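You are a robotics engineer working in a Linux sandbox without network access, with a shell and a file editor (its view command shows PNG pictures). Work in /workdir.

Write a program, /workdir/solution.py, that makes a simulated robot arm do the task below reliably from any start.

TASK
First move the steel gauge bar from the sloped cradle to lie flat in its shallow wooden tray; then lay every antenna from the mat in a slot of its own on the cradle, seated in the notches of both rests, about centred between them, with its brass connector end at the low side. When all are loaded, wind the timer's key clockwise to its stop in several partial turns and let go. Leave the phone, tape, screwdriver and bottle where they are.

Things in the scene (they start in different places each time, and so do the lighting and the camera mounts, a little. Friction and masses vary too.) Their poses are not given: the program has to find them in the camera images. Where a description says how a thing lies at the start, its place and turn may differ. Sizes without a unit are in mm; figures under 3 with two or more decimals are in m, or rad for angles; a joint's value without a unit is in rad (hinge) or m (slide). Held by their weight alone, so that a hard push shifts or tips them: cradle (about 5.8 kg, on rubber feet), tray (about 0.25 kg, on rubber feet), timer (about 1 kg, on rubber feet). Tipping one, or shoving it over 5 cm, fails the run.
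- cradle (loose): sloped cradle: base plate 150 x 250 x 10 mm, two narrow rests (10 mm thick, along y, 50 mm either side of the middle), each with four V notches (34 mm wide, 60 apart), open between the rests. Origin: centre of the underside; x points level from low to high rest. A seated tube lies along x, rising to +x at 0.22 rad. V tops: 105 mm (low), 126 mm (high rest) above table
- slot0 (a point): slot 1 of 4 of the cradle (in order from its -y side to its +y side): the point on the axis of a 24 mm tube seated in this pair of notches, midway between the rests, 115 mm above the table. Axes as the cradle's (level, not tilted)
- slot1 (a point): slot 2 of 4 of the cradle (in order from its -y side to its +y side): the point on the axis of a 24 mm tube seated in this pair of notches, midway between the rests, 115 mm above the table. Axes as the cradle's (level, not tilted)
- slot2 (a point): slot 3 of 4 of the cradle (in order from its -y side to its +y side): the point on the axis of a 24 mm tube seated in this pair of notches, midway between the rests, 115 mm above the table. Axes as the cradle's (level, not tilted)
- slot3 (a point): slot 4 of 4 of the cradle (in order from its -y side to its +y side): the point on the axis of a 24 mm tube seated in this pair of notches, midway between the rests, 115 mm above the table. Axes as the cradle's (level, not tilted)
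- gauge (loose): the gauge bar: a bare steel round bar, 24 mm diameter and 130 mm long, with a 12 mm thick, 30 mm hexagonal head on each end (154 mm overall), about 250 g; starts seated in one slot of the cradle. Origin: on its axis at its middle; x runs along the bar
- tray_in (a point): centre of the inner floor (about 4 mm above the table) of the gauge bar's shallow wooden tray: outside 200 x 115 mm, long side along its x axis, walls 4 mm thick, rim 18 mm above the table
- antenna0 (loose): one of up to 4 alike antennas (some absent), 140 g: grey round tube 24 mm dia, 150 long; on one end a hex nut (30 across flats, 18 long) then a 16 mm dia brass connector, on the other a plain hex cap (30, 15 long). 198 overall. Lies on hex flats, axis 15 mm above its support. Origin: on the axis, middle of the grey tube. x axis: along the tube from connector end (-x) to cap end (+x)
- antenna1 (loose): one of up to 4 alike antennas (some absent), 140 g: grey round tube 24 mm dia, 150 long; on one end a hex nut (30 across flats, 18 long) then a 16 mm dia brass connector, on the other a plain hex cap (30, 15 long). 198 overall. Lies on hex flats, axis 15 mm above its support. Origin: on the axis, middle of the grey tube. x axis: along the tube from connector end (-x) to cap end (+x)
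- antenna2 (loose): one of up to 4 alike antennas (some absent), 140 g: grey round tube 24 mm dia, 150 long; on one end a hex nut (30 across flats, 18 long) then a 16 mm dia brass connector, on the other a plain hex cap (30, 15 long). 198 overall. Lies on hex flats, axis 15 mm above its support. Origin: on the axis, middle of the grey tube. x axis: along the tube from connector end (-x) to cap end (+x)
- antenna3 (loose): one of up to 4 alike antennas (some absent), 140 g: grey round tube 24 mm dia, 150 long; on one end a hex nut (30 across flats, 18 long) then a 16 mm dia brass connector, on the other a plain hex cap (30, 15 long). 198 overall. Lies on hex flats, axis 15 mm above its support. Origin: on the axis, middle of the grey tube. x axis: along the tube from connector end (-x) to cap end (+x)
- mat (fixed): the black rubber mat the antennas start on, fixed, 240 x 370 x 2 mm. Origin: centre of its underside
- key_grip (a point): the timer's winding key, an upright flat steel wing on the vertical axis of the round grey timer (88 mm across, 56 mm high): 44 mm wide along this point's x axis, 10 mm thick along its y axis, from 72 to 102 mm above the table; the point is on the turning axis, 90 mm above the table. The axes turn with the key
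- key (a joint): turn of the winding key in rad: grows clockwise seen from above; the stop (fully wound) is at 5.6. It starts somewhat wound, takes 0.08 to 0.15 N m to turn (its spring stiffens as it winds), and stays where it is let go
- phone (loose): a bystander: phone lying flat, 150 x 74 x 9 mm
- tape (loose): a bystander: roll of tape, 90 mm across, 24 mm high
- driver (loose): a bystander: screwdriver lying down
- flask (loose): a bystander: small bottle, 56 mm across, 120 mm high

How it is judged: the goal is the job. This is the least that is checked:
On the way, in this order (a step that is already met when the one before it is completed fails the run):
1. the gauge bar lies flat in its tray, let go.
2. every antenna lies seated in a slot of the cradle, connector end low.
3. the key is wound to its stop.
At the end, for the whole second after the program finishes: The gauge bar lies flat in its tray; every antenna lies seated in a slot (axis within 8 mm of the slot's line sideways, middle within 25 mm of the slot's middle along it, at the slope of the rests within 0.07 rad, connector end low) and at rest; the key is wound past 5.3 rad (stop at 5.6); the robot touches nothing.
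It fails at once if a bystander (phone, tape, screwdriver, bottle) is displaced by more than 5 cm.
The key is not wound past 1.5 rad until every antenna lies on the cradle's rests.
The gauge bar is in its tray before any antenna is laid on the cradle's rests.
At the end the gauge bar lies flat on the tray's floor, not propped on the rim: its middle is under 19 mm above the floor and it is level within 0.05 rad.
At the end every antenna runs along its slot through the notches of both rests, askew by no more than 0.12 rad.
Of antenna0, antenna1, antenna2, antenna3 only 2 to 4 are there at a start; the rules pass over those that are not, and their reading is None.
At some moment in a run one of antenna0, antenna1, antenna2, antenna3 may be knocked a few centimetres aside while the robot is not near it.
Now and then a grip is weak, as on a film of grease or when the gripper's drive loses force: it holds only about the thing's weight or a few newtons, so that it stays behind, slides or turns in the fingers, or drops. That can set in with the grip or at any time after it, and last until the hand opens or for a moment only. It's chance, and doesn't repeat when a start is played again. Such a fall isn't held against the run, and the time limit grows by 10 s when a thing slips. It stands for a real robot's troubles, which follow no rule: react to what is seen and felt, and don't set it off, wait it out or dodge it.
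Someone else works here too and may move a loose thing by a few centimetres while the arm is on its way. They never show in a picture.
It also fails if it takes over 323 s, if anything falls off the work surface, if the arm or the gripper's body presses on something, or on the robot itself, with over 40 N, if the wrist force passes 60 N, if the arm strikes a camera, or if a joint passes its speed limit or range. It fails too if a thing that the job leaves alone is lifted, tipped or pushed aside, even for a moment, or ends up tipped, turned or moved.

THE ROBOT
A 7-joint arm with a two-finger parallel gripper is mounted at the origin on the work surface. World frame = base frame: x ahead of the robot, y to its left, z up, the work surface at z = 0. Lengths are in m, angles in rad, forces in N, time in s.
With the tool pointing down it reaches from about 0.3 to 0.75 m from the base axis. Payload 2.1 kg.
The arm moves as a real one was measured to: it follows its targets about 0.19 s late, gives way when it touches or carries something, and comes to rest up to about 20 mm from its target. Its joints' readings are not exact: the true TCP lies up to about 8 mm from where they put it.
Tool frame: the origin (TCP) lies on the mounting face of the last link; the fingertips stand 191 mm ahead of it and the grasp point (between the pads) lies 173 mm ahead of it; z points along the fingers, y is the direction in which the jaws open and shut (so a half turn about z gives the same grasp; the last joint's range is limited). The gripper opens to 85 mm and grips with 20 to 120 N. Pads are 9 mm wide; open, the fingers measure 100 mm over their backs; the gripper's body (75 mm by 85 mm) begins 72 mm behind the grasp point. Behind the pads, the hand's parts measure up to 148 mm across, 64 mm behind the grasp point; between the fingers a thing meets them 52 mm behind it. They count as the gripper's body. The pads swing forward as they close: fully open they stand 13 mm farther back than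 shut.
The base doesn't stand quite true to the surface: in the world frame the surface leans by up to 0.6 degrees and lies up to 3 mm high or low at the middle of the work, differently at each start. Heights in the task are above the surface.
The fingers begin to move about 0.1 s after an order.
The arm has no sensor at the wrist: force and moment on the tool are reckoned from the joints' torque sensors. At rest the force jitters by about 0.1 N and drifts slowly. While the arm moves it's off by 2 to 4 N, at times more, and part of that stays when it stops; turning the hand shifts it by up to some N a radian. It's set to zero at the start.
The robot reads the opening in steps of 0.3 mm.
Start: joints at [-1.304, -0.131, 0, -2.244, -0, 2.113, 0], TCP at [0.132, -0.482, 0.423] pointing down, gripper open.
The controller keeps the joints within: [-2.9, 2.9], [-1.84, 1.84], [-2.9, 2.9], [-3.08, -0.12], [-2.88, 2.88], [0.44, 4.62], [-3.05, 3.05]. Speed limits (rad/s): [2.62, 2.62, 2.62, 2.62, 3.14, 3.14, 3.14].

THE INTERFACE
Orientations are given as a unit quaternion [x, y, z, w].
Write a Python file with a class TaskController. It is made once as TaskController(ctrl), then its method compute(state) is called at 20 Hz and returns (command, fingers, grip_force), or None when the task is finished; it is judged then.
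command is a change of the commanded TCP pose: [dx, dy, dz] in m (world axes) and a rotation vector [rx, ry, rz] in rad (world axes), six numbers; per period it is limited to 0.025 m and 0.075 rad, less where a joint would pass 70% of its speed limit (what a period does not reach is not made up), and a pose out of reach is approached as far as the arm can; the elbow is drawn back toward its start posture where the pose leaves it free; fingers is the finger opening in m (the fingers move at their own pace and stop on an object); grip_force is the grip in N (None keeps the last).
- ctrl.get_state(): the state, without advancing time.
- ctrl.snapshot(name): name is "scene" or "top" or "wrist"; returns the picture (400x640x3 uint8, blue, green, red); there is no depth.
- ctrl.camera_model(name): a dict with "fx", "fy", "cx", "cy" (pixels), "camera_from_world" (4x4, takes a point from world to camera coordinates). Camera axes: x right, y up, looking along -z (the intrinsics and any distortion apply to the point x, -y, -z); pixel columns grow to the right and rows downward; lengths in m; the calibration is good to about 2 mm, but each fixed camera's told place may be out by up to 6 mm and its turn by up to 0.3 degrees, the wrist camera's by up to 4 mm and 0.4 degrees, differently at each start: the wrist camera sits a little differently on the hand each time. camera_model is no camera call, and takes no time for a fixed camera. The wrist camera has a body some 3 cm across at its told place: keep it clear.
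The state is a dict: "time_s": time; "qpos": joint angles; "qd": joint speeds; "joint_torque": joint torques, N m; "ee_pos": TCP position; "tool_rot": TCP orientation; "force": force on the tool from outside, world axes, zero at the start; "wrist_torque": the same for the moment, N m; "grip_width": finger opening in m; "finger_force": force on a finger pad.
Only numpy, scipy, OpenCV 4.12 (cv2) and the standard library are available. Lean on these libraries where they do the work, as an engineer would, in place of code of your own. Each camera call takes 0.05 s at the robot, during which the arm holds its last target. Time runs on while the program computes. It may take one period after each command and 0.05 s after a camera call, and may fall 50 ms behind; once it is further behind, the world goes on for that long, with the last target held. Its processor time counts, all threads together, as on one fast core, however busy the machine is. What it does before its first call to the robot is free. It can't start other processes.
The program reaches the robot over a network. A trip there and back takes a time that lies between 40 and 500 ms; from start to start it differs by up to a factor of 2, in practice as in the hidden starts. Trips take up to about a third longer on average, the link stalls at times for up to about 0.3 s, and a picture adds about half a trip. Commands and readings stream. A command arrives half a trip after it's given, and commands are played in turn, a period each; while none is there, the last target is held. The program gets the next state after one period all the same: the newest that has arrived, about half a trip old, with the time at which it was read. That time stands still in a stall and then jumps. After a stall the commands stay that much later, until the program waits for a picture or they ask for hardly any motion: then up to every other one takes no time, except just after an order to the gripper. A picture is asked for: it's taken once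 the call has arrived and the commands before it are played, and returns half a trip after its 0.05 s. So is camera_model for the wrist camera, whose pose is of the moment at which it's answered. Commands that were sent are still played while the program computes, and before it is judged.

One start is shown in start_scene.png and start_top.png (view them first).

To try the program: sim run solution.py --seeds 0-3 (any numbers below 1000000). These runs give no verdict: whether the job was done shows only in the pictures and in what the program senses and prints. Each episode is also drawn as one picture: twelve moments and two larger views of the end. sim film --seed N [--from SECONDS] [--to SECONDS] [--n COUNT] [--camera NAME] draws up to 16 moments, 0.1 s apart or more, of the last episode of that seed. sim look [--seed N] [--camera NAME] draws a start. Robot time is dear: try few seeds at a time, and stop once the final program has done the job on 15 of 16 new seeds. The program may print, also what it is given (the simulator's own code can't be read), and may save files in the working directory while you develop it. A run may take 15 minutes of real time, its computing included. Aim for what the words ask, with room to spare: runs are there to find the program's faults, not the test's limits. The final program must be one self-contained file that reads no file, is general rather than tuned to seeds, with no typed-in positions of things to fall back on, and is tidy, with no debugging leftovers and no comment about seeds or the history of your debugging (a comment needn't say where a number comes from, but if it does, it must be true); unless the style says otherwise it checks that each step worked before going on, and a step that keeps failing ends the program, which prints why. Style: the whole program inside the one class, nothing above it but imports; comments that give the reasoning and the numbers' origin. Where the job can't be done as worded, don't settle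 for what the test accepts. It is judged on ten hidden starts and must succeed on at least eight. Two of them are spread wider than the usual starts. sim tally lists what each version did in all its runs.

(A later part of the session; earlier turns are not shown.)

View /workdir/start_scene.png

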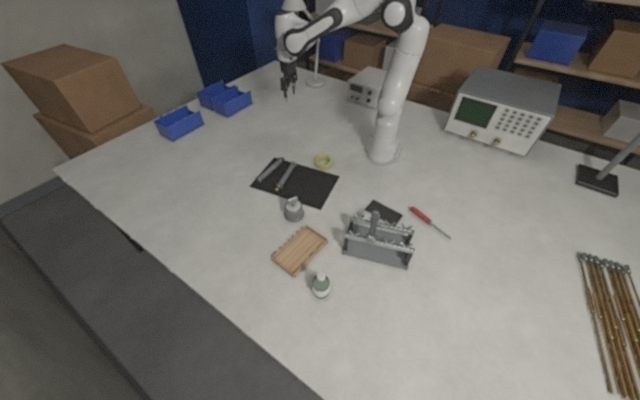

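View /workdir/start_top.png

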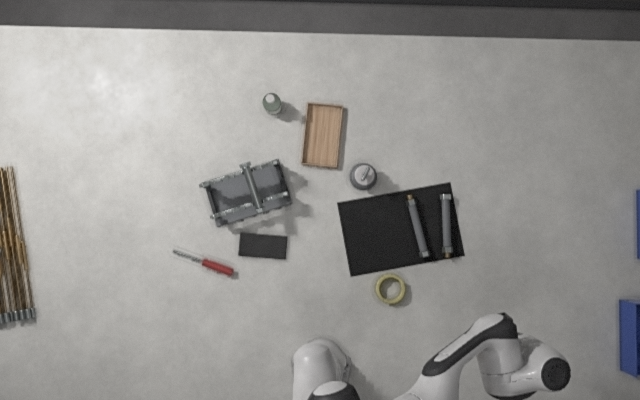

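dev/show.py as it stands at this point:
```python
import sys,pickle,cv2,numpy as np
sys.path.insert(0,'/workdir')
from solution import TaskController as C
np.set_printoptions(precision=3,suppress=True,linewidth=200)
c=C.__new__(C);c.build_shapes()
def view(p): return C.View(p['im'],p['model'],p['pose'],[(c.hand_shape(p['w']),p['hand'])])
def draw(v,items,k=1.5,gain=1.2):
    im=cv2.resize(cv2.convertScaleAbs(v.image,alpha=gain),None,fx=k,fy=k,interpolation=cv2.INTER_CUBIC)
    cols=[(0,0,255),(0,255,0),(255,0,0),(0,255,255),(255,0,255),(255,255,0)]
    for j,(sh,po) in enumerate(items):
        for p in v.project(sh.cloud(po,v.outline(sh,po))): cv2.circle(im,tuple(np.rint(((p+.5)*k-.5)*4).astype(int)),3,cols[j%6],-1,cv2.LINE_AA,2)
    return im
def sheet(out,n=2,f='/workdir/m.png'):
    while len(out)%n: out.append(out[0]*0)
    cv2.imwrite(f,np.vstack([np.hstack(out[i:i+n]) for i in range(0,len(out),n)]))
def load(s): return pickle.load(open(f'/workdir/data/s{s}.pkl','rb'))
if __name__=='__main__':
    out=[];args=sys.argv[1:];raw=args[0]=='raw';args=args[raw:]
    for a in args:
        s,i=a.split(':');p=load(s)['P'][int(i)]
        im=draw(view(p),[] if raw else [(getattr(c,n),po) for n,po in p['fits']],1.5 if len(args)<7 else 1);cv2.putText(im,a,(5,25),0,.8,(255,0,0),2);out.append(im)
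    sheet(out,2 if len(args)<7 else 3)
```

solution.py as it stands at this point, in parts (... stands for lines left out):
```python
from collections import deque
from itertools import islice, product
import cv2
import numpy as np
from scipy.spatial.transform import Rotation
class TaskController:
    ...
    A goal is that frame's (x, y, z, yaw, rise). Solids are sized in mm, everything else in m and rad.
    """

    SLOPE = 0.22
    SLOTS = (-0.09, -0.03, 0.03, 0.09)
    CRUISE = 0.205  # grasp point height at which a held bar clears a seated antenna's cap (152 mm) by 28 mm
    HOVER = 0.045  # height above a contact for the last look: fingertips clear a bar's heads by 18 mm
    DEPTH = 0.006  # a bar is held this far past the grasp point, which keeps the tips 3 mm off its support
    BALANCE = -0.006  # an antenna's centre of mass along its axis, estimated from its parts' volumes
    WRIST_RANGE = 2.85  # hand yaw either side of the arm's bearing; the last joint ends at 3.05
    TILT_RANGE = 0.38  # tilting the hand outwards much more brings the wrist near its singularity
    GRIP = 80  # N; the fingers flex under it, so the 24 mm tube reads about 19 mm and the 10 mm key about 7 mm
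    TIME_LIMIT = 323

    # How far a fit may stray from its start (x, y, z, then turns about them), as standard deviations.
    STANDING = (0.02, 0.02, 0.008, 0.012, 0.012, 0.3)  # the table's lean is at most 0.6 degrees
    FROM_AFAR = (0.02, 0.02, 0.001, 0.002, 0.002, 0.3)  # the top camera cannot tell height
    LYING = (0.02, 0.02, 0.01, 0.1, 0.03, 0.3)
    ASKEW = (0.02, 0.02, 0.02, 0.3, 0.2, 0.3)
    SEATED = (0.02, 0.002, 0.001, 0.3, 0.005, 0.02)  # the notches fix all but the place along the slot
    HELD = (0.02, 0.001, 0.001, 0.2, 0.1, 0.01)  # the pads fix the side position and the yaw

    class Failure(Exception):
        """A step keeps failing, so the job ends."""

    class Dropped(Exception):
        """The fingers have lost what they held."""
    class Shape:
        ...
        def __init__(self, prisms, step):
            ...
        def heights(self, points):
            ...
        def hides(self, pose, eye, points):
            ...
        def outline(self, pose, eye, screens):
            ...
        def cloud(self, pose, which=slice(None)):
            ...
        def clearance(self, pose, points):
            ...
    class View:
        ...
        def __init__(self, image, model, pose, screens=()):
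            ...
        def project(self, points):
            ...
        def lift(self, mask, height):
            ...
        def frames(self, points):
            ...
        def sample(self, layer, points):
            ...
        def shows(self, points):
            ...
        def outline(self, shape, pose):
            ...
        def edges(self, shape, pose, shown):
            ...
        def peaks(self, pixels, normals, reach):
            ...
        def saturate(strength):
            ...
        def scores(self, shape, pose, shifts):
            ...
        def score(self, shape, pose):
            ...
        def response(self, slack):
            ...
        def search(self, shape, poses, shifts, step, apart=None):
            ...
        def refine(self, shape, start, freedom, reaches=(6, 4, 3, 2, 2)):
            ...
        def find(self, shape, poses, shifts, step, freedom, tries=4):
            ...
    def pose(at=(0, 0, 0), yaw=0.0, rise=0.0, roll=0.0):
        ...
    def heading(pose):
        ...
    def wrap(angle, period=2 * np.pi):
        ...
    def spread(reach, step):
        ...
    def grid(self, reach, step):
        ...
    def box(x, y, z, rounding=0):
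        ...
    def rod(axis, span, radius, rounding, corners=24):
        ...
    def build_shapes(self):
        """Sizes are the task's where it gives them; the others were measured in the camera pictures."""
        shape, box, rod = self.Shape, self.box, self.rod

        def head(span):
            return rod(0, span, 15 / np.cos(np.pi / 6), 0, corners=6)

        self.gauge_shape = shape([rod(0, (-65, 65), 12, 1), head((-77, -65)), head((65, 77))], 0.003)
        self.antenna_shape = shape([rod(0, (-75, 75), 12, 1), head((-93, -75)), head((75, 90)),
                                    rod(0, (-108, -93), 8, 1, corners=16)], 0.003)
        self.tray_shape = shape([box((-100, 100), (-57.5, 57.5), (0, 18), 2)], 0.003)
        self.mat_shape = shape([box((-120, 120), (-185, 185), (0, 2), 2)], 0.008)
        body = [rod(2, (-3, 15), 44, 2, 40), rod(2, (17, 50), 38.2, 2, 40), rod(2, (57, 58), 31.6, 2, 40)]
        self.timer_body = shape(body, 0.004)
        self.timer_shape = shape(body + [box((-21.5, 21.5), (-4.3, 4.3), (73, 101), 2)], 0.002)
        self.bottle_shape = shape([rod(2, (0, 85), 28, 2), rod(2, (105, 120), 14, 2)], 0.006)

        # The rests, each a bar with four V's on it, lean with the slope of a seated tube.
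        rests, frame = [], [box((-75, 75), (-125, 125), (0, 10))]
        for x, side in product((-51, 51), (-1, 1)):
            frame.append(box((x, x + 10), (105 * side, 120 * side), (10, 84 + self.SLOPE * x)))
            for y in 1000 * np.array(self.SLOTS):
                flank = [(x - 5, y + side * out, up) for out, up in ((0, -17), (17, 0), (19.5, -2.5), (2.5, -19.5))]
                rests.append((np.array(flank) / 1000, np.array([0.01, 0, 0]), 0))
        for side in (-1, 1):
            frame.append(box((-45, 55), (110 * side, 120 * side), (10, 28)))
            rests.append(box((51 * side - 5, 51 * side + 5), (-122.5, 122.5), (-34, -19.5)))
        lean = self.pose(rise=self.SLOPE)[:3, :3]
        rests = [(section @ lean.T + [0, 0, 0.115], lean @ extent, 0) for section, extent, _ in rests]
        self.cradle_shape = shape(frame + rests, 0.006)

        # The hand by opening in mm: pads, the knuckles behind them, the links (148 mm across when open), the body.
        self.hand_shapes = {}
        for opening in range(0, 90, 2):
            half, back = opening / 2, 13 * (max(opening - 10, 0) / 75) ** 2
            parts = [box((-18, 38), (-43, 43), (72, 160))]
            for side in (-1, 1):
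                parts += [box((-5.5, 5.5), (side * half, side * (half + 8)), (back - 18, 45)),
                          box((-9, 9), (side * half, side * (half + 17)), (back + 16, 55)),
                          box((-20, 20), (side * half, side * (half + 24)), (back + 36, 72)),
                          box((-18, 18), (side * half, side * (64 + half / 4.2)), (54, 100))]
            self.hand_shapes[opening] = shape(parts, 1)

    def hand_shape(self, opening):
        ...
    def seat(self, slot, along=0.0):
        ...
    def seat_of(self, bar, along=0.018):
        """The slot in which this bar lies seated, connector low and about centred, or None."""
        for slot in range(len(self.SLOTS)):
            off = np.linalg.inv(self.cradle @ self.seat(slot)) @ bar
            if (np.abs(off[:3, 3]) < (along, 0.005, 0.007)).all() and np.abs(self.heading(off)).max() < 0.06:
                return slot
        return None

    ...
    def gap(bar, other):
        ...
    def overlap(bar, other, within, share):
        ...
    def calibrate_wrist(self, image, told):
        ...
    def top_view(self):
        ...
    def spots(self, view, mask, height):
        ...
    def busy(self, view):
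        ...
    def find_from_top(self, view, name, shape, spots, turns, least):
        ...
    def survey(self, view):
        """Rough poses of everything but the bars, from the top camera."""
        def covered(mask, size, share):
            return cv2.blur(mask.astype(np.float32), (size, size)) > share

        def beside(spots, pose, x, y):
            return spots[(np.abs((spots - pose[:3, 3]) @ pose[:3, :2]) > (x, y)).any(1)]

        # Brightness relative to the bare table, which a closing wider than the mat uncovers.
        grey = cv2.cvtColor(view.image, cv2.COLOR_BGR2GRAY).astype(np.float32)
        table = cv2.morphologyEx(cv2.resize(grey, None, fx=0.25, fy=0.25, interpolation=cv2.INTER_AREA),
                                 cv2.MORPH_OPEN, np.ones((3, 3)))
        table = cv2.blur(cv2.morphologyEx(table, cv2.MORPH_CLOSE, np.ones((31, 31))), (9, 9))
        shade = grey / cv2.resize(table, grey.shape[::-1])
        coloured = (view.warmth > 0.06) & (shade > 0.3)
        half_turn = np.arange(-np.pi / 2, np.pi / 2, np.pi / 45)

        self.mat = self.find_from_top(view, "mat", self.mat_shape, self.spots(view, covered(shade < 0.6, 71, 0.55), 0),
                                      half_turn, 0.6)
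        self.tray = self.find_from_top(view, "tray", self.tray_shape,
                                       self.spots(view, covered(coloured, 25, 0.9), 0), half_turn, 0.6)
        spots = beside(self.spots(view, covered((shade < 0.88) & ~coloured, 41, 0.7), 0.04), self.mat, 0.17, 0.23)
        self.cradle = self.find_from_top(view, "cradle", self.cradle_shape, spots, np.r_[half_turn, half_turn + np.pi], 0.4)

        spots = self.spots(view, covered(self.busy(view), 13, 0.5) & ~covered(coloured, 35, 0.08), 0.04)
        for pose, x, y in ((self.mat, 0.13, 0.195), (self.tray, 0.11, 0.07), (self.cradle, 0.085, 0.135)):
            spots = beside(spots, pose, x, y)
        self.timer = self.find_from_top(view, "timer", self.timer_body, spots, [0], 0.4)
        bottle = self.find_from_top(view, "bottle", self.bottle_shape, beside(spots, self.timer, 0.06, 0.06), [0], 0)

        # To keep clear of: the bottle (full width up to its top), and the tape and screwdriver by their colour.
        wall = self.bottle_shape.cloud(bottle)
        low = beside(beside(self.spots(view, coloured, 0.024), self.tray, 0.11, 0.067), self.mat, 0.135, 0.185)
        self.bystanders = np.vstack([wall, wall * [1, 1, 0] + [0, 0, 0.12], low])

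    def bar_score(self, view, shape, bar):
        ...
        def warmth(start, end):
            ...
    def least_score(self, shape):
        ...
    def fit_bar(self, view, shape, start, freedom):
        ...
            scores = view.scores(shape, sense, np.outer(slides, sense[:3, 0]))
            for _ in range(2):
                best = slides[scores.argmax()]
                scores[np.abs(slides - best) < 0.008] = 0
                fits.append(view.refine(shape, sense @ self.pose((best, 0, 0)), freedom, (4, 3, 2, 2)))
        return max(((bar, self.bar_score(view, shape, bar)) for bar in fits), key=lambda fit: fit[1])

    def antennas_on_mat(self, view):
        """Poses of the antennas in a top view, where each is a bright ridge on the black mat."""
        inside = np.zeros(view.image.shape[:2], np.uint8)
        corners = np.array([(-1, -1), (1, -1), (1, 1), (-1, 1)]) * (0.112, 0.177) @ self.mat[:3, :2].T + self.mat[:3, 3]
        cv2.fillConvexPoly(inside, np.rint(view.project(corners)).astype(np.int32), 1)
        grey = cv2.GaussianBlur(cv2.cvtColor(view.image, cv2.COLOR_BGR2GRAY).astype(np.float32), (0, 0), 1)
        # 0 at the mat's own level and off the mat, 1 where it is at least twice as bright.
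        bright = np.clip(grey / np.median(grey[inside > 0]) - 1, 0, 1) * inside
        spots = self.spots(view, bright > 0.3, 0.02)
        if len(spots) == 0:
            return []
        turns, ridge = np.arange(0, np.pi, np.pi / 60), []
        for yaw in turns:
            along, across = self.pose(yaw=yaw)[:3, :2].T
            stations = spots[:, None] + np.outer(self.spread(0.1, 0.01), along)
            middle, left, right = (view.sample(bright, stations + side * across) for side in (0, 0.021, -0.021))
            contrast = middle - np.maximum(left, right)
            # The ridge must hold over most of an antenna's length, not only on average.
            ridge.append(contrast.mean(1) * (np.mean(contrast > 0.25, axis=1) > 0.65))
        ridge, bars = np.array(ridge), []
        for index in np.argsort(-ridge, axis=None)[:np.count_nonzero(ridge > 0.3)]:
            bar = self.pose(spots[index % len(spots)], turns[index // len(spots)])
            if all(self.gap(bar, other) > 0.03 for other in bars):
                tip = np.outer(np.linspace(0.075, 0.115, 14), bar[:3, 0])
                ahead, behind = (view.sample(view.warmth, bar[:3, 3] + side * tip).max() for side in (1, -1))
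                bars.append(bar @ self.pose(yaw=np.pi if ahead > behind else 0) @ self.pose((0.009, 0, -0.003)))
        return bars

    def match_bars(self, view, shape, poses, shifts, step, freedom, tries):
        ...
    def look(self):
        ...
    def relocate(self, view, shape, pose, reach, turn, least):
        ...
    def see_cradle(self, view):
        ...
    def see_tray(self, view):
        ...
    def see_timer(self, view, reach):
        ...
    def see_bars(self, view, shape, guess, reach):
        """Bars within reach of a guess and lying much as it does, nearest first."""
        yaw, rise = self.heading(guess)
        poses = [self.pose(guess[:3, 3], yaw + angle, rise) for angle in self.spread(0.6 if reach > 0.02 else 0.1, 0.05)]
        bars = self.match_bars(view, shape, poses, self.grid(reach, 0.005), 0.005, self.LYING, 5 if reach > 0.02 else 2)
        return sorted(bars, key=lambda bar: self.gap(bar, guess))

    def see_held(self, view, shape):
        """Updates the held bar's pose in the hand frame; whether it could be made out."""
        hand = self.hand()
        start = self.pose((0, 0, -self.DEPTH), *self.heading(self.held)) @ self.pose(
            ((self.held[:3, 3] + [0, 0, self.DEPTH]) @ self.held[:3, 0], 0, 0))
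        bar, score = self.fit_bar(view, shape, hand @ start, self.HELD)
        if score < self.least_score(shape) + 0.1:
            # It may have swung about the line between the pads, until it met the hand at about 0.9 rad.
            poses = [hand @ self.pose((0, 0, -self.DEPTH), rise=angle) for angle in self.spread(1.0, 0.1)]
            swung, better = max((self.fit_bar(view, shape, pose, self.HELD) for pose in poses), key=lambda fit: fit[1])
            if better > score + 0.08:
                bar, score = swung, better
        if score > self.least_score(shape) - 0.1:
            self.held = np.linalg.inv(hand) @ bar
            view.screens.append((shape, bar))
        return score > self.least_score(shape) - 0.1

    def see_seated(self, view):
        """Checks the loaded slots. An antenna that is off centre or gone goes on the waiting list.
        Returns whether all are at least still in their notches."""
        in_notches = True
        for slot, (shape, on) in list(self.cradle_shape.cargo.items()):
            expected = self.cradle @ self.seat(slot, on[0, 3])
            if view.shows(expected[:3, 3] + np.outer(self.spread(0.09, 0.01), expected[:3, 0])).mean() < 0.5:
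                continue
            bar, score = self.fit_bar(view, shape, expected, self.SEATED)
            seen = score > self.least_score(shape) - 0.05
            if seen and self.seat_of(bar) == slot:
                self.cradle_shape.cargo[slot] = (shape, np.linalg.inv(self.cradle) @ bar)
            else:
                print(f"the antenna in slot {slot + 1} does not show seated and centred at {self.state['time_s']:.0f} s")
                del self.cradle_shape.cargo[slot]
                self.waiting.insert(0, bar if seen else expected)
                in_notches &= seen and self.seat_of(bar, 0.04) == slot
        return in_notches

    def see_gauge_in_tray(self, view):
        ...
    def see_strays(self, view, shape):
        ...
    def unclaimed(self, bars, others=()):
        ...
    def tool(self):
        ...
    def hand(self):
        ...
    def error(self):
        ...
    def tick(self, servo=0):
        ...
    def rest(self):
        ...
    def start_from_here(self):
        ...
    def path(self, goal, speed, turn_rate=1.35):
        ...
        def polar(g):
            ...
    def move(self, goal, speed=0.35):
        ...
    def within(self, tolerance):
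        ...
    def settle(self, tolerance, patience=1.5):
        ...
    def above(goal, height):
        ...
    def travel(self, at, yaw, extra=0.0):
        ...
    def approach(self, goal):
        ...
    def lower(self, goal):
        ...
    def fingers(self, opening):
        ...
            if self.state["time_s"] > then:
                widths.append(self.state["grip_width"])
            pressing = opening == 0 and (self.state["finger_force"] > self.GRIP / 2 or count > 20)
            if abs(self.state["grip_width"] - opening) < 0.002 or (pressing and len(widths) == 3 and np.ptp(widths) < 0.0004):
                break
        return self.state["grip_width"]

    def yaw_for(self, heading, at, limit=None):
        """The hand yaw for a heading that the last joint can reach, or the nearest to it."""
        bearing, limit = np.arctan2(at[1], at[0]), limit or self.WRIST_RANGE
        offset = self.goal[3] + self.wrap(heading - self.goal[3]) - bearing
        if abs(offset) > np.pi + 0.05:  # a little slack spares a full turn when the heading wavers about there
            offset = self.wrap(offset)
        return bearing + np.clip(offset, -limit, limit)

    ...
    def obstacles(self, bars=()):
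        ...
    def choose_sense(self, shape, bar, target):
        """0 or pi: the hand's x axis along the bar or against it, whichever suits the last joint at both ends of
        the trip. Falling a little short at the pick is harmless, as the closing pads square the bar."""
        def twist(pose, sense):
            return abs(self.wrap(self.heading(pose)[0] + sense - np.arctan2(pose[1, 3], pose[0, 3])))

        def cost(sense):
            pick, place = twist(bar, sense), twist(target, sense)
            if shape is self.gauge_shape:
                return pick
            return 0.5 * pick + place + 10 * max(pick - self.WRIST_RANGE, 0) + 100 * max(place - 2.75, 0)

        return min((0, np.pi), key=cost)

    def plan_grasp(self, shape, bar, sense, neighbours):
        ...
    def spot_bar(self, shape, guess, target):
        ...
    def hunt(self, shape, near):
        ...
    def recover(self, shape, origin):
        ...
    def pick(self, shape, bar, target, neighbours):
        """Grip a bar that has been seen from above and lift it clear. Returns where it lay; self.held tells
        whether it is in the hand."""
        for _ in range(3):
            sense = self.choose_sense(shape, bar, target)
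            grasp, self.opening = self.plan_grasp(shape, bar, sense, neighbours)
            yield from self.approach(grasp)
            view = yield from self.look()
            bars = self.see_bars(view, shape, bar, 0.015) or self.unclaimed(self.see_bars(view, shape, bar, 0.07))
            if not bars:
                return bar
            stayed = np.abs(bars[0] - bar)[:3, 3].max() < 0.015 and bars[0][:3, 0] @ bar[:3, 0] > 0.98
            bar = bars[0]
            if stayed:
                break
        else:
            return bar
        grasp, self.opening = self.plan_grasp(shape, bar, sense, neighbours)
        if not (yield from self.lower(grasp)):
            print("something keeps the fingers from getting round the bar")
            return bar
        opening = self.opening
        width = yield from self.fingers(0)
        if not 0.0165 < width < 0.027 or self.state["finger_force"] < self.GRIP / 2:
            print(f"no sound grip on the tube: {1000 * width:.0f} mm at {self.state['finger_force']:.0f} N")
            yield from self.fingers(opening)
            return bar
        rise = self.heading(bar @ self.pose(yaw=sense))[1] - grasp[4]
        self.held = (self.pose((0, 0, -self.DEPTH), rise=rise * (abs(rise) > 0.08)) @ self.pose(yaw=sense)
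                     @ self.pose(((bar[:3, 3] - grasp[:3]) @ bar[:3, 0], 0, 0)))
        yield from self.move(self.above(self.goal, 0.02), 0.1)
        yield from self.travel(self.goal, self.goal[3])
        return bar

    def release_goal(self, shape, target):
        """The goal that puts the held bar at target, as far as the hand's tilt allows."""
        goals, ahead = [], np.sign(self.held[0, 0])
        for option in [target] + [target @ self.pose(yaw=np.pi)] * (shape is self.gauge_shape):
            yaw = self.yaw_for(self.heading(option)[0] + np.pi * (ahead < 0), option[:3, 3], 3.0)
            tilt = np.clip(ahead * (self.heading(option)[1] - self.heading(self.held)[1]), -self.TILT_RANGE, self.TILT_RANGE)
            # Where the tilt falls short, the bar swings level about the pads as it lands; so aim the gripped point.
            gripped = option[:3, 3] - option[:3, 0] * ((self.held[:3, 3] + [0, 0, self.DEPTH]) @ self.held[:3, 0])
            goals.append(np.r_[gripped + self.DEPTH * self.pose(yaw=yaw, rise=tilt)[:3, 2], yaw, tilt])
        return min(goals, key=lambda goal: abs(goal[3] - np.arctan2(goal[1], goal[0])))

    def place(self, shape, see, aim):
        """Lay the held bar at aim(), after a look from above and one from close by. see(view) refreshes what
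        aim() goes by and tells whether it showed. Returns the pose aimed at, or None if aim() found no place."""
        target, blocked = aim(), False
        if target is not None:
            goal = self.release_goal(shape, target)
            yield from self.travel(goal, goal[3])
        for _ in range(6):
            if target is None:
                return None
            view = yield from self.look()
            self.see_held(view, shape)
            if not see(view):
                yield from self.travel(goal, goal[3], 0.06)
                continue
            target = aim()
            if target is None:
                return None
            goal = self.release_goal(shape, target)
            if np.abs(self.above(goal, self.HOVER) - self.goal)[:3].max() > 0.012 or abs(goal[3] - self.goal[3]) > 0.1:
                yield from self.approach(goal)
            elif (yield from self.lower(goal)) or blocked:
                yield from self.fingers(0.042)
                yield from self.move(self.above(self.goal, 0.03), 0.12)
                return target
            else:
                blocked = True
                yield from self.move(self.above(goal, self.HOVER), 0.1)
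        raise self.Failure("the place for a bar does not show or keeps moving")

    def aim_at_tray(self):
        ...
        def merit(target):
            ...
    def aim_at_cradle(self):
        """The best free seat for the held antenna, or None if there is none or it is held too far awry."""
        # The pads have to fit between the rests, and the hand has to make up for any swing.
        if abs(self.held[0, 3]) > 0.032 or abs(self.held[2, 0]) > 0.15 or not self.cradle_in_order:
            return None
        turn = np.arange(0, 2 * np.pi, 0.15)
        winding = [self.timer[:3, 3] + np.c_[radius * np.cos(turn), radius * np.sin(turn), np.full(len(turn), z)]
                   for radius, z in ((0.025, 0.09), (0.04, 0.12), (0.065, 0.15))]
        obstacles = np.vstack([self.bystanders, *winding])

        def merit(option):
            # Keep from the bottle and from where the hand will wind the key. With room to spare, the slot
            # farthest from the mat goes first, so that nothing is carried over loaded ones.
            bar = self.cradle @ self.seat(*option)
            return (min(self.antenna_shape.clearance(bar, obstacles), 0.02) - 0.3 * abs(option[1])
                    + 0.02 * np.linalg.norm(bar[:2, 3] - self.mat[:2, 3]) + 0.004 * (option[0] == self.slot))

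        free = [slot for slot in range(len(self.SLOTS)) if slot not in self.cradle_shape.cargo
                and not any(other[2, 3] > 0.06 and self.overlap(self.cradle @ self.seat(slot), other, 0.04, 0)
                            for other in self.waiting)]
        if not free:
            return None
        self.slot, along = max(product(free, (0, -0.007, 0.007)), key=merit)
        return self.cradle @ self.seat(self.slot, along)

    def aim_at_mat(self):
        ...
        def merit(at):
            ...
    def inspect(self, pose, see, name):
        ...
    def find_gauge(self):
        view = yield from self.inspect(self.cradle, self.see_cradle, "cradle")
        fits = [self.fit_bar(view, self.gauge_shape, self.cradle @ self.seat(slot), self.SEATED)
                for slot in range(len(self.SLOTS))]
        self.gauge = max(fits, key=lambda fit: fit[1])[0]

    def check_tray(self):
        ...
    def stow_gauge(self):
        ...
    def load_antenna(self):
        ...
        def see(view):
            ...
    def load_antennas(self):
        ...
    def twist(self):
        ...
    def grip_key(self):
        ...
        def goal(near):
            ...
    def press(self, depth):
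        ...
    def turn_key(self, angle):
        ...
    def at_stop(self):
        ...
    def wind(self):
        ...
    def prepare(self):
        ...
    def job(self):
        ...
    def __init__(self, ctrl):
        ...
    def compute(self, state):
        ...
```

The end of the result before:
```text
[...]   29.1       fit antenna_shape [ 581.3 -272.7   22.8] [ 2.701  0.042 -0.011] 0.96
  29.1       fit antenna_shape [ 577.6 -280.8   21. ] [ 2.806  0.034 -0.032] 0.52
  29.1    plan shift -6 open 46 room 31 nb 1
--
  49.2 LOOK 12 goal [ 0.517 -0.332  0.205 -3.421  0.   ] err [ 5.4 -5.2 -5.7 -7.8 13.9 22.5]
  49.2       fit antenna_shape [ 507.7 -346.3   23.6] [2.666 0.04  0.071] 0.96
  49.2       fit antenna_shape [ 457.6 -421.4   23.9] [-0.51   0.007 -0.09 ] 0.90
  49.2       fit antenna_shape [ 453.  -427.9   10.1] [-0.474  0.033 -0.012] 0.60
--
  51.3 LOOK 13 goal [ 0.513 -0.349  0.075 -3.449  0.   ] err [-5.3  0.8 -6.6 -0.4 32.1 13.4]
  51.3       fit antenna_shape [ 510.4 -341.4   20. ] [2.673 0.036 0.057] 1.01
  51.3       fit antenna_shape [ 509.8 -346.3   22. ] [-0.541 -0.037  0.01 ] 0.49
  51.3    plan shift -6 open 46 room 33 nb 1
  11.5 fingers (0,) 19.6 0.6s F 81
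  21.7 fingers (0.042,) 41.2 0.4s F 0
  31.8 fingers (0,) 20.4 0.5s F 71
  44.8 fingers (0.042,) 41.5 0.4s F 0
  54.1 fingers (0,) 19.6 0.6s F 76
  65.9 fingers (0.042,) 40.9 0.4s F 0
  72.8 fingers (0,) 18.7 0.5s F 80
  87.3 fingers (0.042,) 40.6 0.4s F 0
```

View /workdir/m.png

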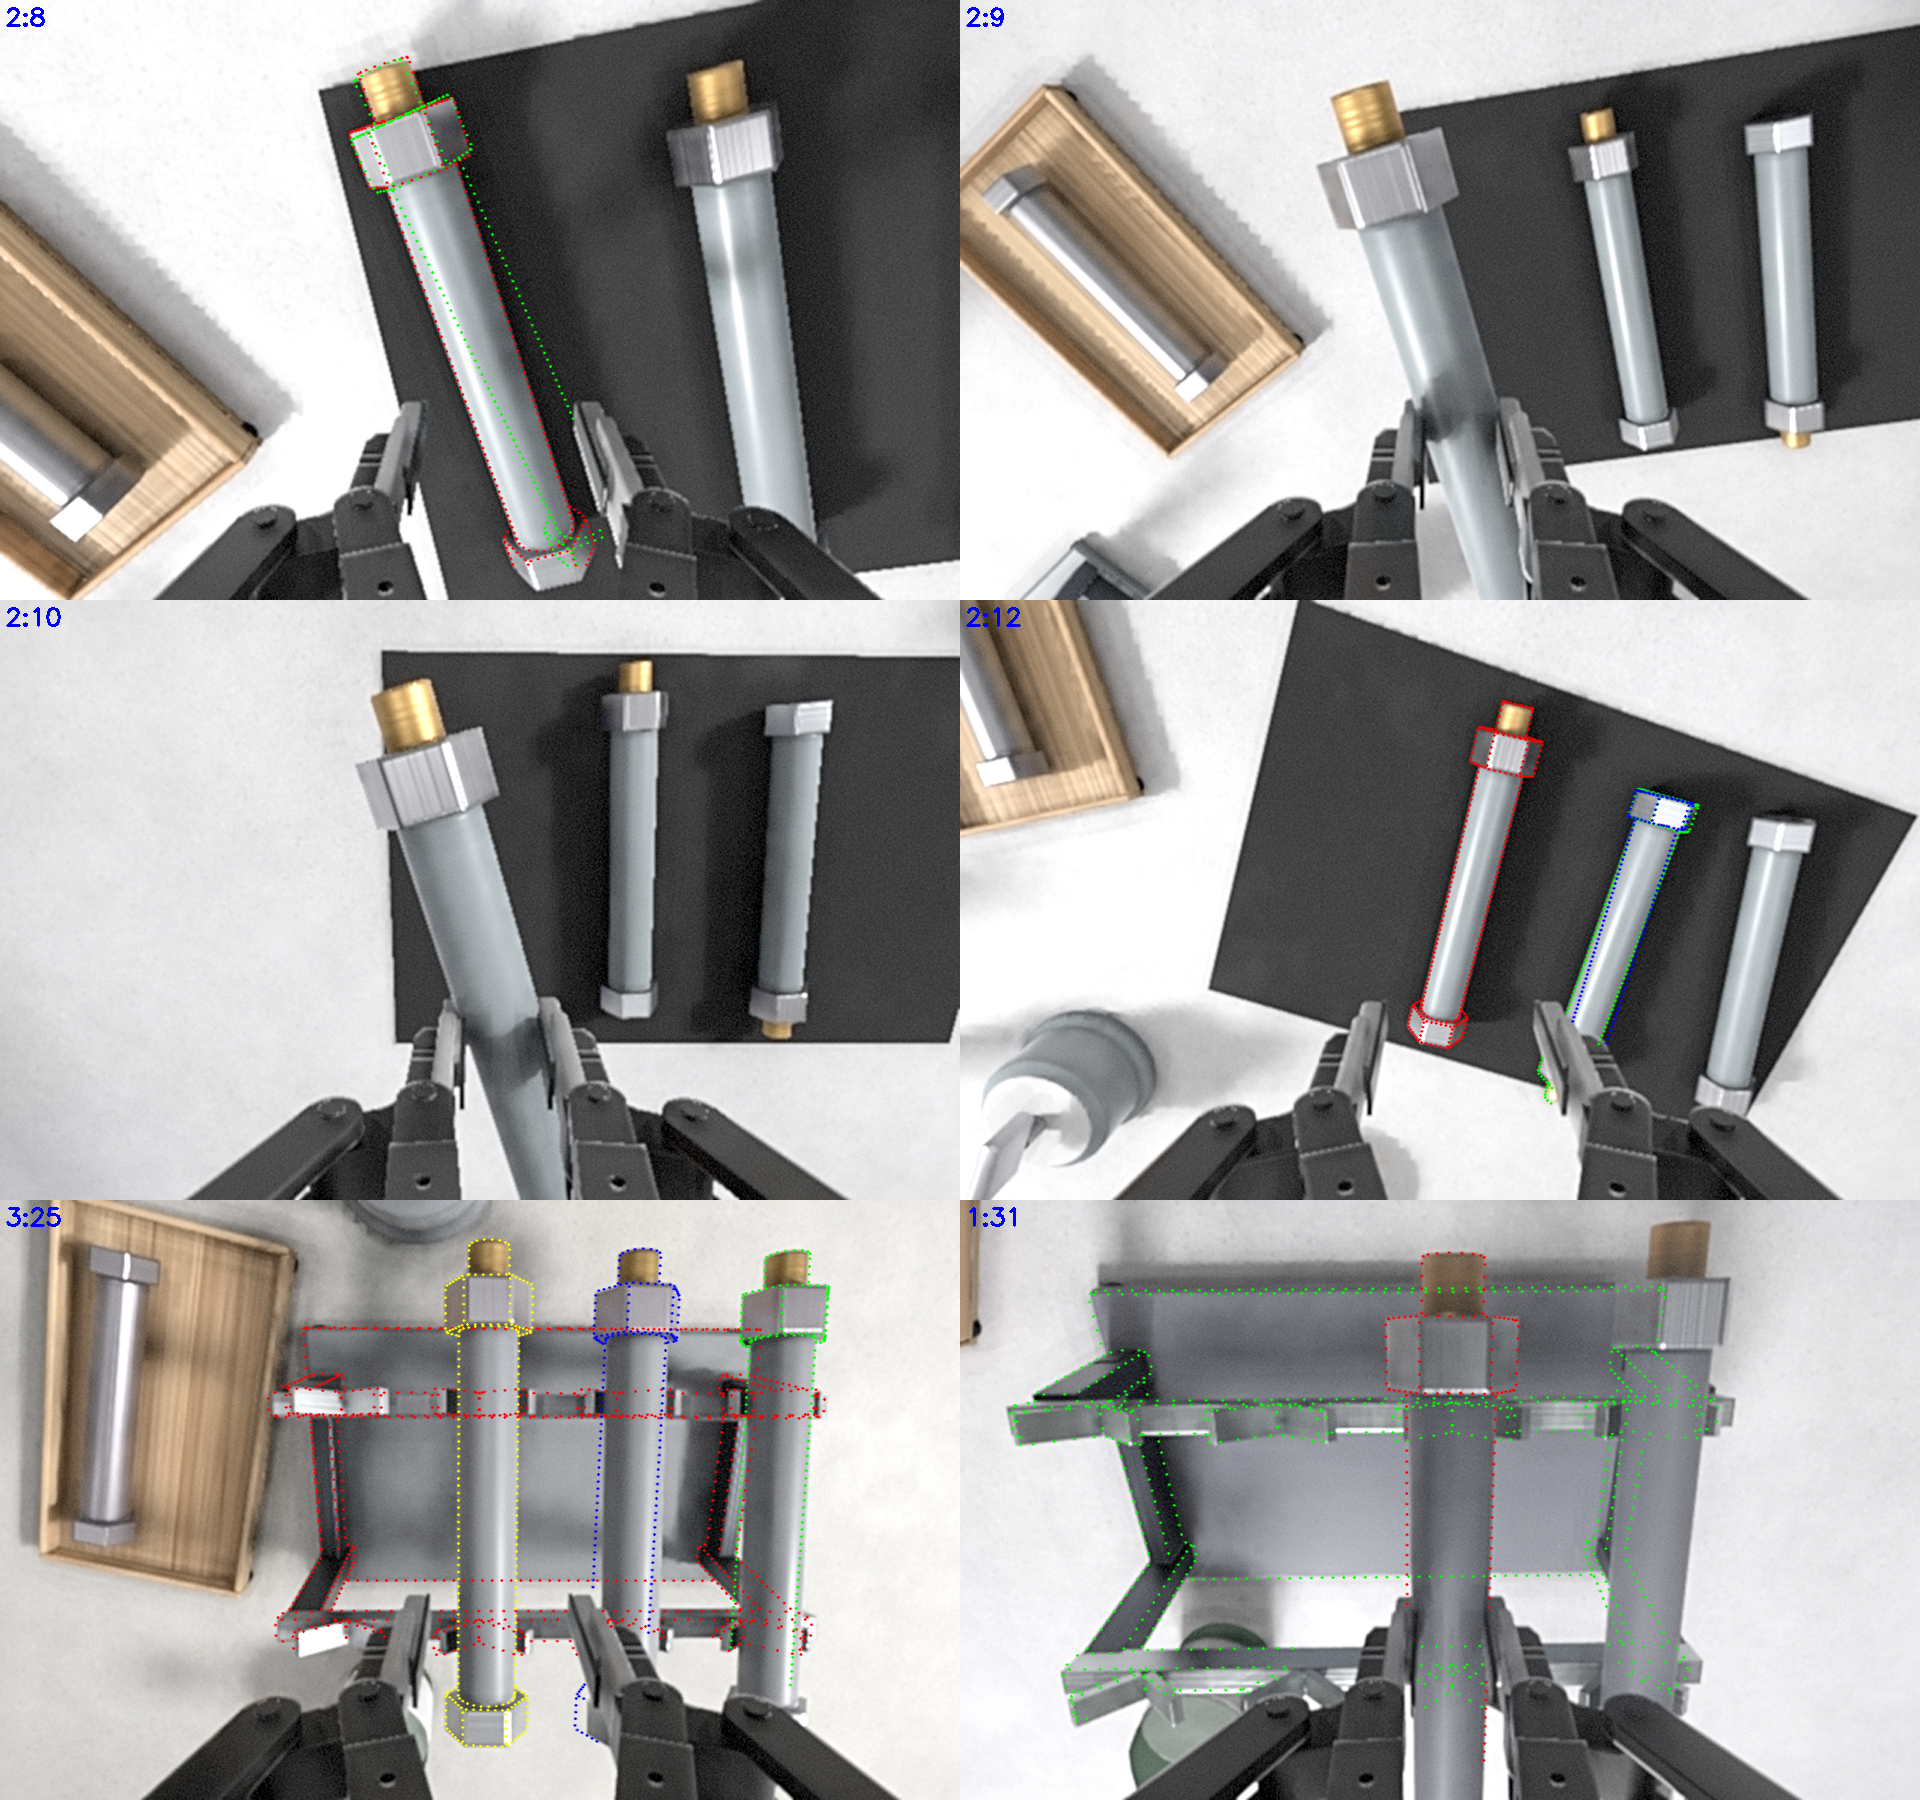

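```bash
cd /workdir; export OPENBLAS_NUM_THREADS=1; cp solution.py dev/v22.py; python3 - <<'E'
s=open('solution.py').read()
def rep(a,b):
    global s
    assert s.count(a)==1,(s.count(a),a)
    s=s.replace(a,b)
def between(a,b,new):
    global s
    i=s.index(a);j=s.index(b,i);s=s[:i]+new+s[j:]
rep("DEPTH = 0.006  # a bar is held this far past the grasp point, which keeps the tips 3 mm off its support",
    "DEPTH = 0.004  # a bar is gripped this far past the grasp point, which keeps the tips off its support")
rep("WRIST_RANGE = 2.85","WRIST_RANGE = 2.95")
rep("SEATED = (0.02, 0.002, 0.001, 0.3, 0.005, 0.02)  # the notches fix all but the place along the slot",
    "SEATED = (0.02, 0.003, 0.003, 0.3, 0.01, 0.02)  # the notches fix all but the place along the slot")
rep("HELD = (0.02, 0.001, 0.001, 0.2, 0.1, 0.01)  # the pads fix the side position and the yaw",
    "HELD = (0.02, 0.002, 0.01, 0.2, 0.03, 0.1)  # the pads fix the side position, but are too narrow to fix the yaw")
rep('''        """The slot in which this bar lies seated, connector low and about centred, or None."""
''','''        """The slot in which this bar lies seated, connector low and about centred, or None.
        Out of its notches it would be at least 17 mm aside or 12 mm higher, or 0.17 rad askew."""
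''')
rep("(along, 0.005, 0.007)).all() and np.abs(self.heading(off)).max() < 0.06","(along, 0.008, 0.01)).all() and np.abs(self.heading(off)).max() < 0.08")
rep('''    def antennas_on_mat(self, view):''','''    def best_fit(self, view, shape, starts, freedom, tries):
        """Pose and score of a bar that lies about as one of the starts does."""
        rough = sorted((view.refine(shape, start, freedom, (6, 3, 2)) for start in starts),
                       key=lambda bar: -view.score(shape, bar))
        return max((self.fit_bar(view, shape, bar, freedom) for bar in rough[:tries]), key=lambda fit: fit[1])

    def fit_seated(self, view, shape, slot, along=0.0):
        """Pose and score of a bar in a slot. The cradle's measured height may be some 5 mm out."""
        starts = [self.cradle @ self.seat(slot, along) @ self.pose((0, y, z))
                  for y, z in product(self.spread(0.003, 0.003), (-0.002, 0.003, 0.008))]
        return self.best_fit(view, shape, starts, self.SEATED, 2)

    def antennas_on_mat(self, view):''')
between("    def see_held(","    def see_seated(",'''    def gripped(self):
        """Where the pads hold the bar, along its axis from its middle."""
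        return -(self.held[:3, 3] + [0, 0, self.DEPTH]) @ self.held[:3, 0]

    def see_held(self, view, shape):
        """Updates the held bar's pose in the hand frame; whether it could be made out."""
        hand, (yaw, rise), slide = self.hand(), self.heading(self.held), self.pose((-self.gripped(), 0, 0))

        def fit(yaws, rises, depths, tries):
            starts = [hand @ self.pose((0, 0, -self.DEPTH - depth), *angles) @ slide
                      for depth, *angles in product(depths, yaws, rises)]
            return self.best_fit(view, shape, starts, self.HELD, tries)

        bar, score = fit(yaw + self.spread(0.08, 0.04), [rise], (0, 0.007), 2)
        if score < self.least_score(shape) + 0.1:
            # It may have turned in the pads, or swung about them until it met the hand at about 0.9 rad.
            yaws = np.pi * (self.held[0, 0] < 0) + self.spread(0.24, 0.06)
            turned, better = fit(yaws, self.spread(1.0, 0.1), [0.003], 8)
            if better > score + 0.08:
                bar, score = turned, better
        if score > self.least_score(shape) - 0.1:
            self.held = np.linalg.inv(hand) @ bar
            view.screens.append((shape, bar))
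        return score > self.least_score(shape) - 0.1

''')
rep("bar, score = self.fit_bar(view, shape, expected, self.SEATED)","bar, score = self.fit_seated(view, shape, slot, on[0, 3])")
rep('''        fits = [self.fit_bar(view, self.gauge_shape, self.cradle @ self.seat(slot), self.SEATED)
                for slot in range(len(self.SLOTS))]
''','''        fits = [self.fit_seated(view, self.gauge_shape, slot) for slot in range(len(self.SLOTS))]
''')
rep('''def yaw_for(self, heading, at, limit=None):''','''def yaw_for(self, heading, at):''')
rep("bearing, limit = np.arctan2(at[1], at[0]), limit or self.WRIST_RANGE","bearing = np.arctan2(at[1], at[0])")
rep("np.clip(offset, -limit, limit)","np.clip(offset, -self.WRIST_RANGE, self.WRIST_RANGE)")
rep("Falling a little short at the pick is harmless, as the closing pads square the bar.","Falling a little short at the pick is harmless: the bar is then held askew by that much.")
between("        rise = self.heading(bar @ self.pose(yaw=sense))[1] - grasp[4]","        yield from self.move(self.above(self.goal, 0.02), 0.1)",
'''        self.held = np.linalg.inv(self.pose(grasp[:3], *grasp[3:])) @ bar
''')
between("    def release_goal(","    def place(",'''    def release_goal(self, shape, target):
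        """The goal that puts the held bar at target, as far as the hand's tilt allows."""
        goals, (held_yaw, held_rise) = [], self.heading(self.held)
        in_hand, on_target = (self.pose((self.gripped(), 0, 0))[:, 3] @ bar[:3].T for bar in (self.held, target))
        for flip in (0, np.pi) if shape is self.gauge_shape else (0,):
            option = target @ self.pose(yaw=flip)
            yaw = self.yaw_for(self.heading(option)[0] - held_yaw, option[:3, 3])
            tilt = np.sign(self.held[0, 0]) * (self.heading(option)[1] - held_rise)
            tilt = np.clip(tilt, -self.TILT_RANGE, self.TILT_RANGE)
            # Where the tilt falls short, the bar swings level about the pads as it lands; so aim the gripped point.
            in_hand, on_target = (bar[:3, 3] + self.gripped() * bar[:3, 0] for bar in (self.held, option))
            goals.append(np.r_[on_target - self.pose(yaw=yaw, rise=tilt)[:3, :3] @ in_hand, yaw, tilt])
        return min(goals, key=lambda goal: abs(goal[3] - np.arctan2(goal[1], goal[0])))

''')
rep("        in_hand, on_target = (self.pose((self.gripped(), 0, 0))[:, 3] @ bar[:3].T for bar in (self.held, target))\n","")
rep("if abs(self.held[0, 3]) > 0.032 or","if abs(self.gripped()) > 0.032 or")
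open('solution.py','w').write(s)
E
cat > dev/t5.py <<'E'
import sys,re,time;sys.path.insert(0,'dev')
from show import *
from scipy.spatial.transform import Rotation as R
def fmt(p): return '%s %s'%(np.round(p[:3,3]*1e3,1),np.round(R.from_matrix(p[:3,:3]).as_euler('ZYX'),3))
for s in map(int,sys.argv[1:]):
    D=load(s);c.held=None
    for i,p in enumerate(D['P']):
        v=view(p);c.hand=lambda:p['hand'];out=''
        if .015<p['w']<.027:
            sh=c.gauge_shape if i<6 else c.antenna_shape
            if c.held is None: c.held=c.pose((0.006,0,-.004),0,.04)
            t=time.process_time();r=c.see_held(v,sh);out='held %s %s %.2f'%(r,fmt(c.held),time.process_time()-t)
        else: c.held=None
        cr=[q for n,q in p['fits'] if n=='cradle_shape']
        if cr:
            c.cradle=cr[-1]
            for k,on in p['cargo'].items():
                e=c.cradle@c.seat(k,on[0,3]);vis=v.shows(e[:3,3]+np.outer(c.spread(.09,.01),e[:3,0])).mean()
                b,sc=c.fit_seated(v,c.antenna_shape,k,on[0,3]);out+='\n        slot %d vis %.2f %s %.2f'%(k,vis,fmt(np.linalg.inv(c.cradle@c.seat(k))@b),sc)
        if out: print(s,i,out)
E
python3 dev/t5.py 1 2 3
```

```text
1 3 held True [ 4.8  0.  -9.9] [ 0.005  0.001 -0.08 ] 0.05
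1 4 held True [  5.6   0.2 -11.9] [-0.001 -0.013 -0.124] 0.05
1 5 held True [  5.8  -0.2 -13.1] [ 0.007 -0.017 -0.18 ] 0.05
1 9 held True [ 6.7  1.3 -5.9] [ 0.149 -0.014 -0.108] 0.09
1 10 held True [ 7.1 -1.  -9.2] [-0.066 -0.032 -0.055] 0.79
1 11 held True [ 7.1 -0.7 -6.1] [-0.065 -0.048 -0.038] 0.09
1 14 held True [ 4.5 -0.1 -7.2] [ 0.015 -0.063 -0.035] 0.09
1 15 held True [  4.3   0.4 -11.3] [ 0.017 -0.024  0.003] 0.09
1 16 held True [  4.    0.  -14.6] [ 0.015  0.    -0.013] 0.09
1 17 held True [  4.    0.2 -12.7] [ 0.016 -0.004 -0.005] 0.09
1 18 
        slot 3 vis 1.00 [2.3 2.5 3.5] [ 0.001  0.005 -0.018] 0.89
1 21 held True [ 7.1 -0.5 -6.5] [-0.008 -0.048 -0.005] 0.09
1 22 held True [  6.9   0.  -12.5] [-0.002 -0.006  0.027] 0.09
        slot 3 vis 0.68 [1.6 3.  4.6] [ 0.003 -0.004 -0.064] 0.87
1 23 held True [ 6.6 -0.3 -8.1] [-0.005 -0.007  0.007] 0.10
1 24 held True [ 6.8  0.1 -8.4] [-0.002 -0.03  -0.023] 0.10
1 28 held True [ 5.8 -0.3 -8.5] [-0.006 -0.006 -0.035] 0.09
1 29 held True [  6.    0.  -15.2] [-0.004  0.015 -0.016] 0.10
        slot 3 vis 0.74 [1.5 3.  4.2] [ 0.003 -0.    -0.061] 0.84
1 30 held True [  5.8   0.1 -16.9] [-0.002  0.026 -0.002] 0.09
        slot 3 vis 0.74 [0.8 1.8 3.5] [ 0.008 -0.002 -0.092] 0.70
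1 31 held True [  5.7   0.1 -17.6] [-0.001  0.024  0.013] 0.10
        slot 3 vis 0.68 [0.6 3.6 6.5] [-0.    -0.005  0.008] 0.67
1 32 held True [ 5.7 -0.3 -9.2] [-0.005  0.003 -0.034] 0.09
1 33 held True [  5.8   0.  -10.1] [-0.002  0.001 -0.078] 0.10
1 34 held True [ 5.8 -0.  -9.3] [-0.003 -0.    -0.077] 0.09
1 38 held True [  6.4  -0.4 -10.2] [ 0.002 -0.026 -0.099] 0.09
1 39 held True [  6.2   0.1 -14. ] [ 0.005  0.009 -0.015] 0.10
        slot 3 vis 0.74 [1.6 3.6 2.6] [ 0.002 -0.001 -0.072] 0.85
1 40 held True [ 6.  -0.2 -8.4] [ 0.001 -0.001 -0.042] 0.10
1 41 held True [ 5.9  0.1 -8.8] [ 0.006 -0.003 -0.072] 0.10
1 45 held True [ 7.1 -0.3 -7.5] [-0.005 -0.012 -0.027] 0.10
1 46 held True [  7.2   0.1 -13.1] [-0.002  0.006 -0.014] 0.10
        slot 3 vis 0.68 [1.9 3.9 5.1] [ 0.    -0.003 -0.064] 0.88
1 47 held True [ 7.  -0.3 -8. ] [-0.005 -0.006 -0.029] 0.10
1 48 held True [ 7.   0.  -8.6] [-0.001 -0.007 -0.081] 0.10
1 52 held True [ 7.4 -0.2 -6.9] [-0.003 -0.006 -0.024] 0.10
1 53 held True [  7.6   0.1 -13.3] [-0.003  0.015 -0.016] 0.11
        slot 3 vis 0.68 [1.4 2.7 4.2] [ 0.003 -0.003 -0.06 ] 0.83
1 54 held True [  7.4   0.1 -14.7] [-0.002  0.029 -0.006] 0.10
        slot 3 vis 0.74 [0.5 2.  6.4] [ 0.002 -0.007  0.016] 0.84
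1 55 held True [ 7.4 -0.2 -7. ] [-0.003 -0.005 -0.026] 0.10
1 56 held True [ 7.4  0.  -7.6] [-0.001 -0.006 -0.072] 0.10
1 60 held True [ 6.5 -0.3 -7.2] [-0.    -0.016 -0.034] 0.10
1 61 held True [  6.7   0.1 -13.6] [ 0.003  0.008 -0.013] 0.10
        slot 3 vis 0.74 [1.5 3.2 5.2] [ 0.002 -0.003 -0.068] 0.85
1 62 held True [ 6.4 -0.2 -8. ] [ 0.    -0.003 -0.038] 0.10
1 63 held True [ 6.4  0.1 -8.4] [ 0.004 -0.005 -0.064] 0.10
1 66 held True [ 9.6  0.1 -5.1] [ 0.004 -0.004 -0.132] 0.11
1 67 held True [ 9.6  0.2 -4.5] [ 0.005 -0.009 -0.127] 0.11
1 68 held True [ 9.5  0.2 -3.6] [ 0.005 -0.009 -0.125] 0.10
1 69 
        slot 3 vis 1.00 [-4.   0.9  3.2] [ 0.004  0.006 -0.132] 0.88
2 3 held True [ 3.1 -0.2 -4.4] [-0.016 -0.08  -0.076] 0.06
2 4 held True [ 2.7 -0.1 -4.8] [-0.016 -0.07  -0.166] 0.06
2 5 held True [  2.6   0.4 -11.1] [-0.012 -0.025 -0.176] 0.06
2 9 held True [ 8.4  2.8 -9.4] [ 0.28  -0.021 -0.07 ] 0.81
2 10 held True [ 8.   3.2 -7.6] [ 0.284 -0.003 -0.003] 0.10
2 11 held True [ 7.8  3.  -5.7] [ 0.281 -0.006 -0.019] 0.10
2 14 held True [ 5.  -0.8 -6.6] [-0.092 -0.     0.071] 0.10
2 15 held True [ 4.8 -0.8 -6.4] [-0.091 -0.001  0.074] 0.10
2 16 held True [ 4.7 -0.6 -6. ] [-0.089  0.004 -0.027] 0.10
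2 19 held True [ 7.8 -0.4 -8.1] [-0.004 -0.023 -0.046] 0.10
2 20 held True [  8.3  -0.1 -13.9] [-0.002 -0.012 -0.052] 0.10
2 21 held True [  8.3   0.2 -10.7] [ 0.    -0.022 -0.039] 0.10
2 22 held True [  8.3   0.4 -10.6] [ 0.002 -0.022 -0.039] 0.10
2 23 
        slot 3 vis 1.00 [1.  1.2 2.5] [ 0.002 -0.008 -0.031] 0.92
2 26 held True [ 6.9 -0.2 -7.1] [-0.    -0.032 -0.03 ] 0.09
2 27 held True [  7.    0.1 -12.1] [ 0.001 -0.008 -0.05 ] 0.10
        slot 3 vis 0.74 [-0.6  3.2 -4. ] [ 0.009 -0.    -0.033] 0.92
2 28 held True [  7.2   0.3 -13. ] [ 0.003 -0.008 -0.058] 0.10
        slot 3 vis 0.68 [-0.   2.8  2.3] [0.004 0.001 0.035] 0.90
2 29 held True [  7.    0.2 -12.2] [ 0.003 -0.009 -0.051] 0.10
        slot 3 vis 0.68 [-0.   2.4  3.2] [ 0.003 -0.001 -0.061] 0.95
2 30 
        slot 3 vis 0.79 [ 0.1  1.8 -0.1] [ 0.004 -0.001 -0.054] 0.88
        slot 2 vis 1.00 [2.5 1.3 3.7] [ 0.001 -0.01  -0.044] 0.92
2 33 held True [ 6.4 -0.3 -6.7] [-0.003 -0.008 -0.049] 0.10
2 34 held True [ 6.9 -0.3 -8.2] [-0.003 -0.018 -0.057] 0.10
        slot 3 vis 0.84 [-0.   2.3 -1.6] [ 0.008 -0.005  0.009] 0.94
        slot 2 vis 0.68 [2.  1.8 0. ] [ 0.009 -0.007 -0.061] 0.95
2 35 held True [ 6.8 -0.4 -7. ] [-0.003 -0.014 -0.052] 0.10
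        slot 3 vis 0.79 [ 0.6  1.4 -1. ] [ 0.007 -0.003 -0.013] 0.98
        slot 2 vis 0.63 [ 1.9  1.2 -0.4] [ 0.006 -0.005  0.06 ] 0.94
2 36 
        slot 3 vis 0.89 [-0.   2.2 -1.5] [ 0.008 -0.004  0.026] 0.93
        slot 2 vis 0.74 [1.9 1.6 0.2] [ 0.008 -0.005 -0.054] 0.91
        slot 1 vis 1.00 [-2.9  0.8  2.7] [ 0.001 -0.004  0.068] 0.86
2 37 
        slot 3 vis 0.79 [0.8 0.4 2.2] [ 0.002 -0.007 -0.09 ] 0.93
        slot 2 vis 1.00 [2.6 0.8 3.2] [ 0.001 -0.011 -0.041] 0.90
        slot 1 vis 1.00 [-2.8  0.8  3.3] [-0.001 -0.012 -0.043] 0.92
2 48 
        slot 3 vis 0.79 [1.2 0.5 2.4] [ 0.002 -0.007 -0.087] 0.91
        slot 2 vis 1.00 [3.  0.8 3.2] [ 0.001 -0.008 -0.044] 0.91
        slot 1 vis 1.00 [-2.4  0.8  3.4] [-0.001 -0.009 -0.058] 0.93
3 3 held True [ 5.2 -0.6 -0.7] [-0.007 -0.08  -0.059] 0.06
3 4 held True [ 5.3 -0.3 -3.7] [-0.006 -0.079 -0.058] 0.06
3 5 held True [ 5.6 -0.1 -5.5] [-0.001 -0.079 -0.169] 0.06
3 9 held True [  8.2  -0.3 -12.4] [ 0.006 -0.039  0.04 ] 0.10
3 10 held True [  8.1  -0.1 -17.2] [ 0.003  0.003 -0.072] 0.10
3 11 held True [  8.1   0.3 -15.3] [ 0.006 -0.001 -0.059] 0.11
3 12 held True [  8.1   0.3 -15.2] [ 0.005 -0.    -0.055] 0.10
3 13 
        slot 3 vis 1.00 [-0.6  3.1  3.6] [-0.003 -0.008 -0.02 ] 0.93
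3 16 held True [ 7.6 -0.4 -8.8] [-0.001 -0.009 -0.058] 0.10
3 17 held True [  7.5   0.1 -13.2] [ 0.003  0.009 -0.051] 0.10
        slot 3 vis 0.68 [-1.9  3.2 -0.6] [-0.001 -0.006 -0.021] 0.92
3 18 held True [  7.3   0.2 -13.8] [ 0.003  0.005 -0.048] 0.11
        slot 3 vis 0.74 [-1.7  1.9 -0.9] [ 0.003 -0.007 -0.048] 0.94
3 19 
        slot 3 vis 0.79 [-2.1  1.7 -1.6] [ 0.003 -0.002 -0.019] 0.93
        slot 2 vis 1.00 [-0.8  0.7  3.2] [ 0.002 -0.014 -0.04 ] 0.91
3 22 held True [ 5.3 -0.6 -8. ] [-0.001  0.004  0.044] 0.10
3 23 held True [  5.1   0.5 -14.3] [ 0.005  0.023 -0.033] 0.11
        slot 3 vis 0.84 [-1.7  5.5 -5.3] [ 0.004 -0.007 -0.033] 0.97
        slot 2 vis 0.74 [-1.6  4.6 -3.2] [ 0.003 -0.007 -0.044] 0.96
3 24 held True [  4.9   0.3 -15.4] [ 0.     0.024 -0.024] 0.10
        slot 3 vis 0.79 [-1.5  3.5 -3.4] [ 0.01  -0.004  0.007] 0.98
        slot 2 vis 0.74 [-1.2  2.6 -2.2] [ 0.008 -0.007 -0.029] 0.94
3 25 
        slot 3 vis 0.89 [-1.6  5.3 -4.3] [ 0.002 -0.005 -0.032] 0.97
        slot 2 vis 0.74 [-0.9  3.8  0.4] [ 0.    -0.014 -0.057] 0.77
        slot 1 vis 1.00 [-3.1  3.3  3.5] [-0.002 -0.003  0.062] 0.88
3 26 
        slot 3 vis 0.74 [-1.6  1.1  2.4] [ 0.001 -0.011 -0.03 ] 0.82
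        slot 1 vis 0.79 [-3.5  1.   3.2] [ 0.004 -0.007 -0.049] 0.90
3 27 
        slot 3 vis 0.84 [-1.8  4.4 -3.3] [ 0.003 -0.006 -0.063] 0.93
        slot 1 vis 1.00 [-3.   3.4  3.9] [-0.002 -0.005 -0.05 ] 0.90
        slot 2 vis 1.00 [-0.7  3.4  2.1] [ 0.    -0.016 -0.047] 0.92
3 38 
        slot 3 vis 0.79 [-1.9  0.8  0.8] [ 0.006 -0.014 -0.05 ] 0.91
        slot 1 vis 1.00 [-3.2  1.   2.4] [ 0.003 -0.011 -0.025] 0.91
        slot 2 vis 1.00 [-1.2  1.   2.1] [ 0.006 -0.015 -0.026] 0.92
```

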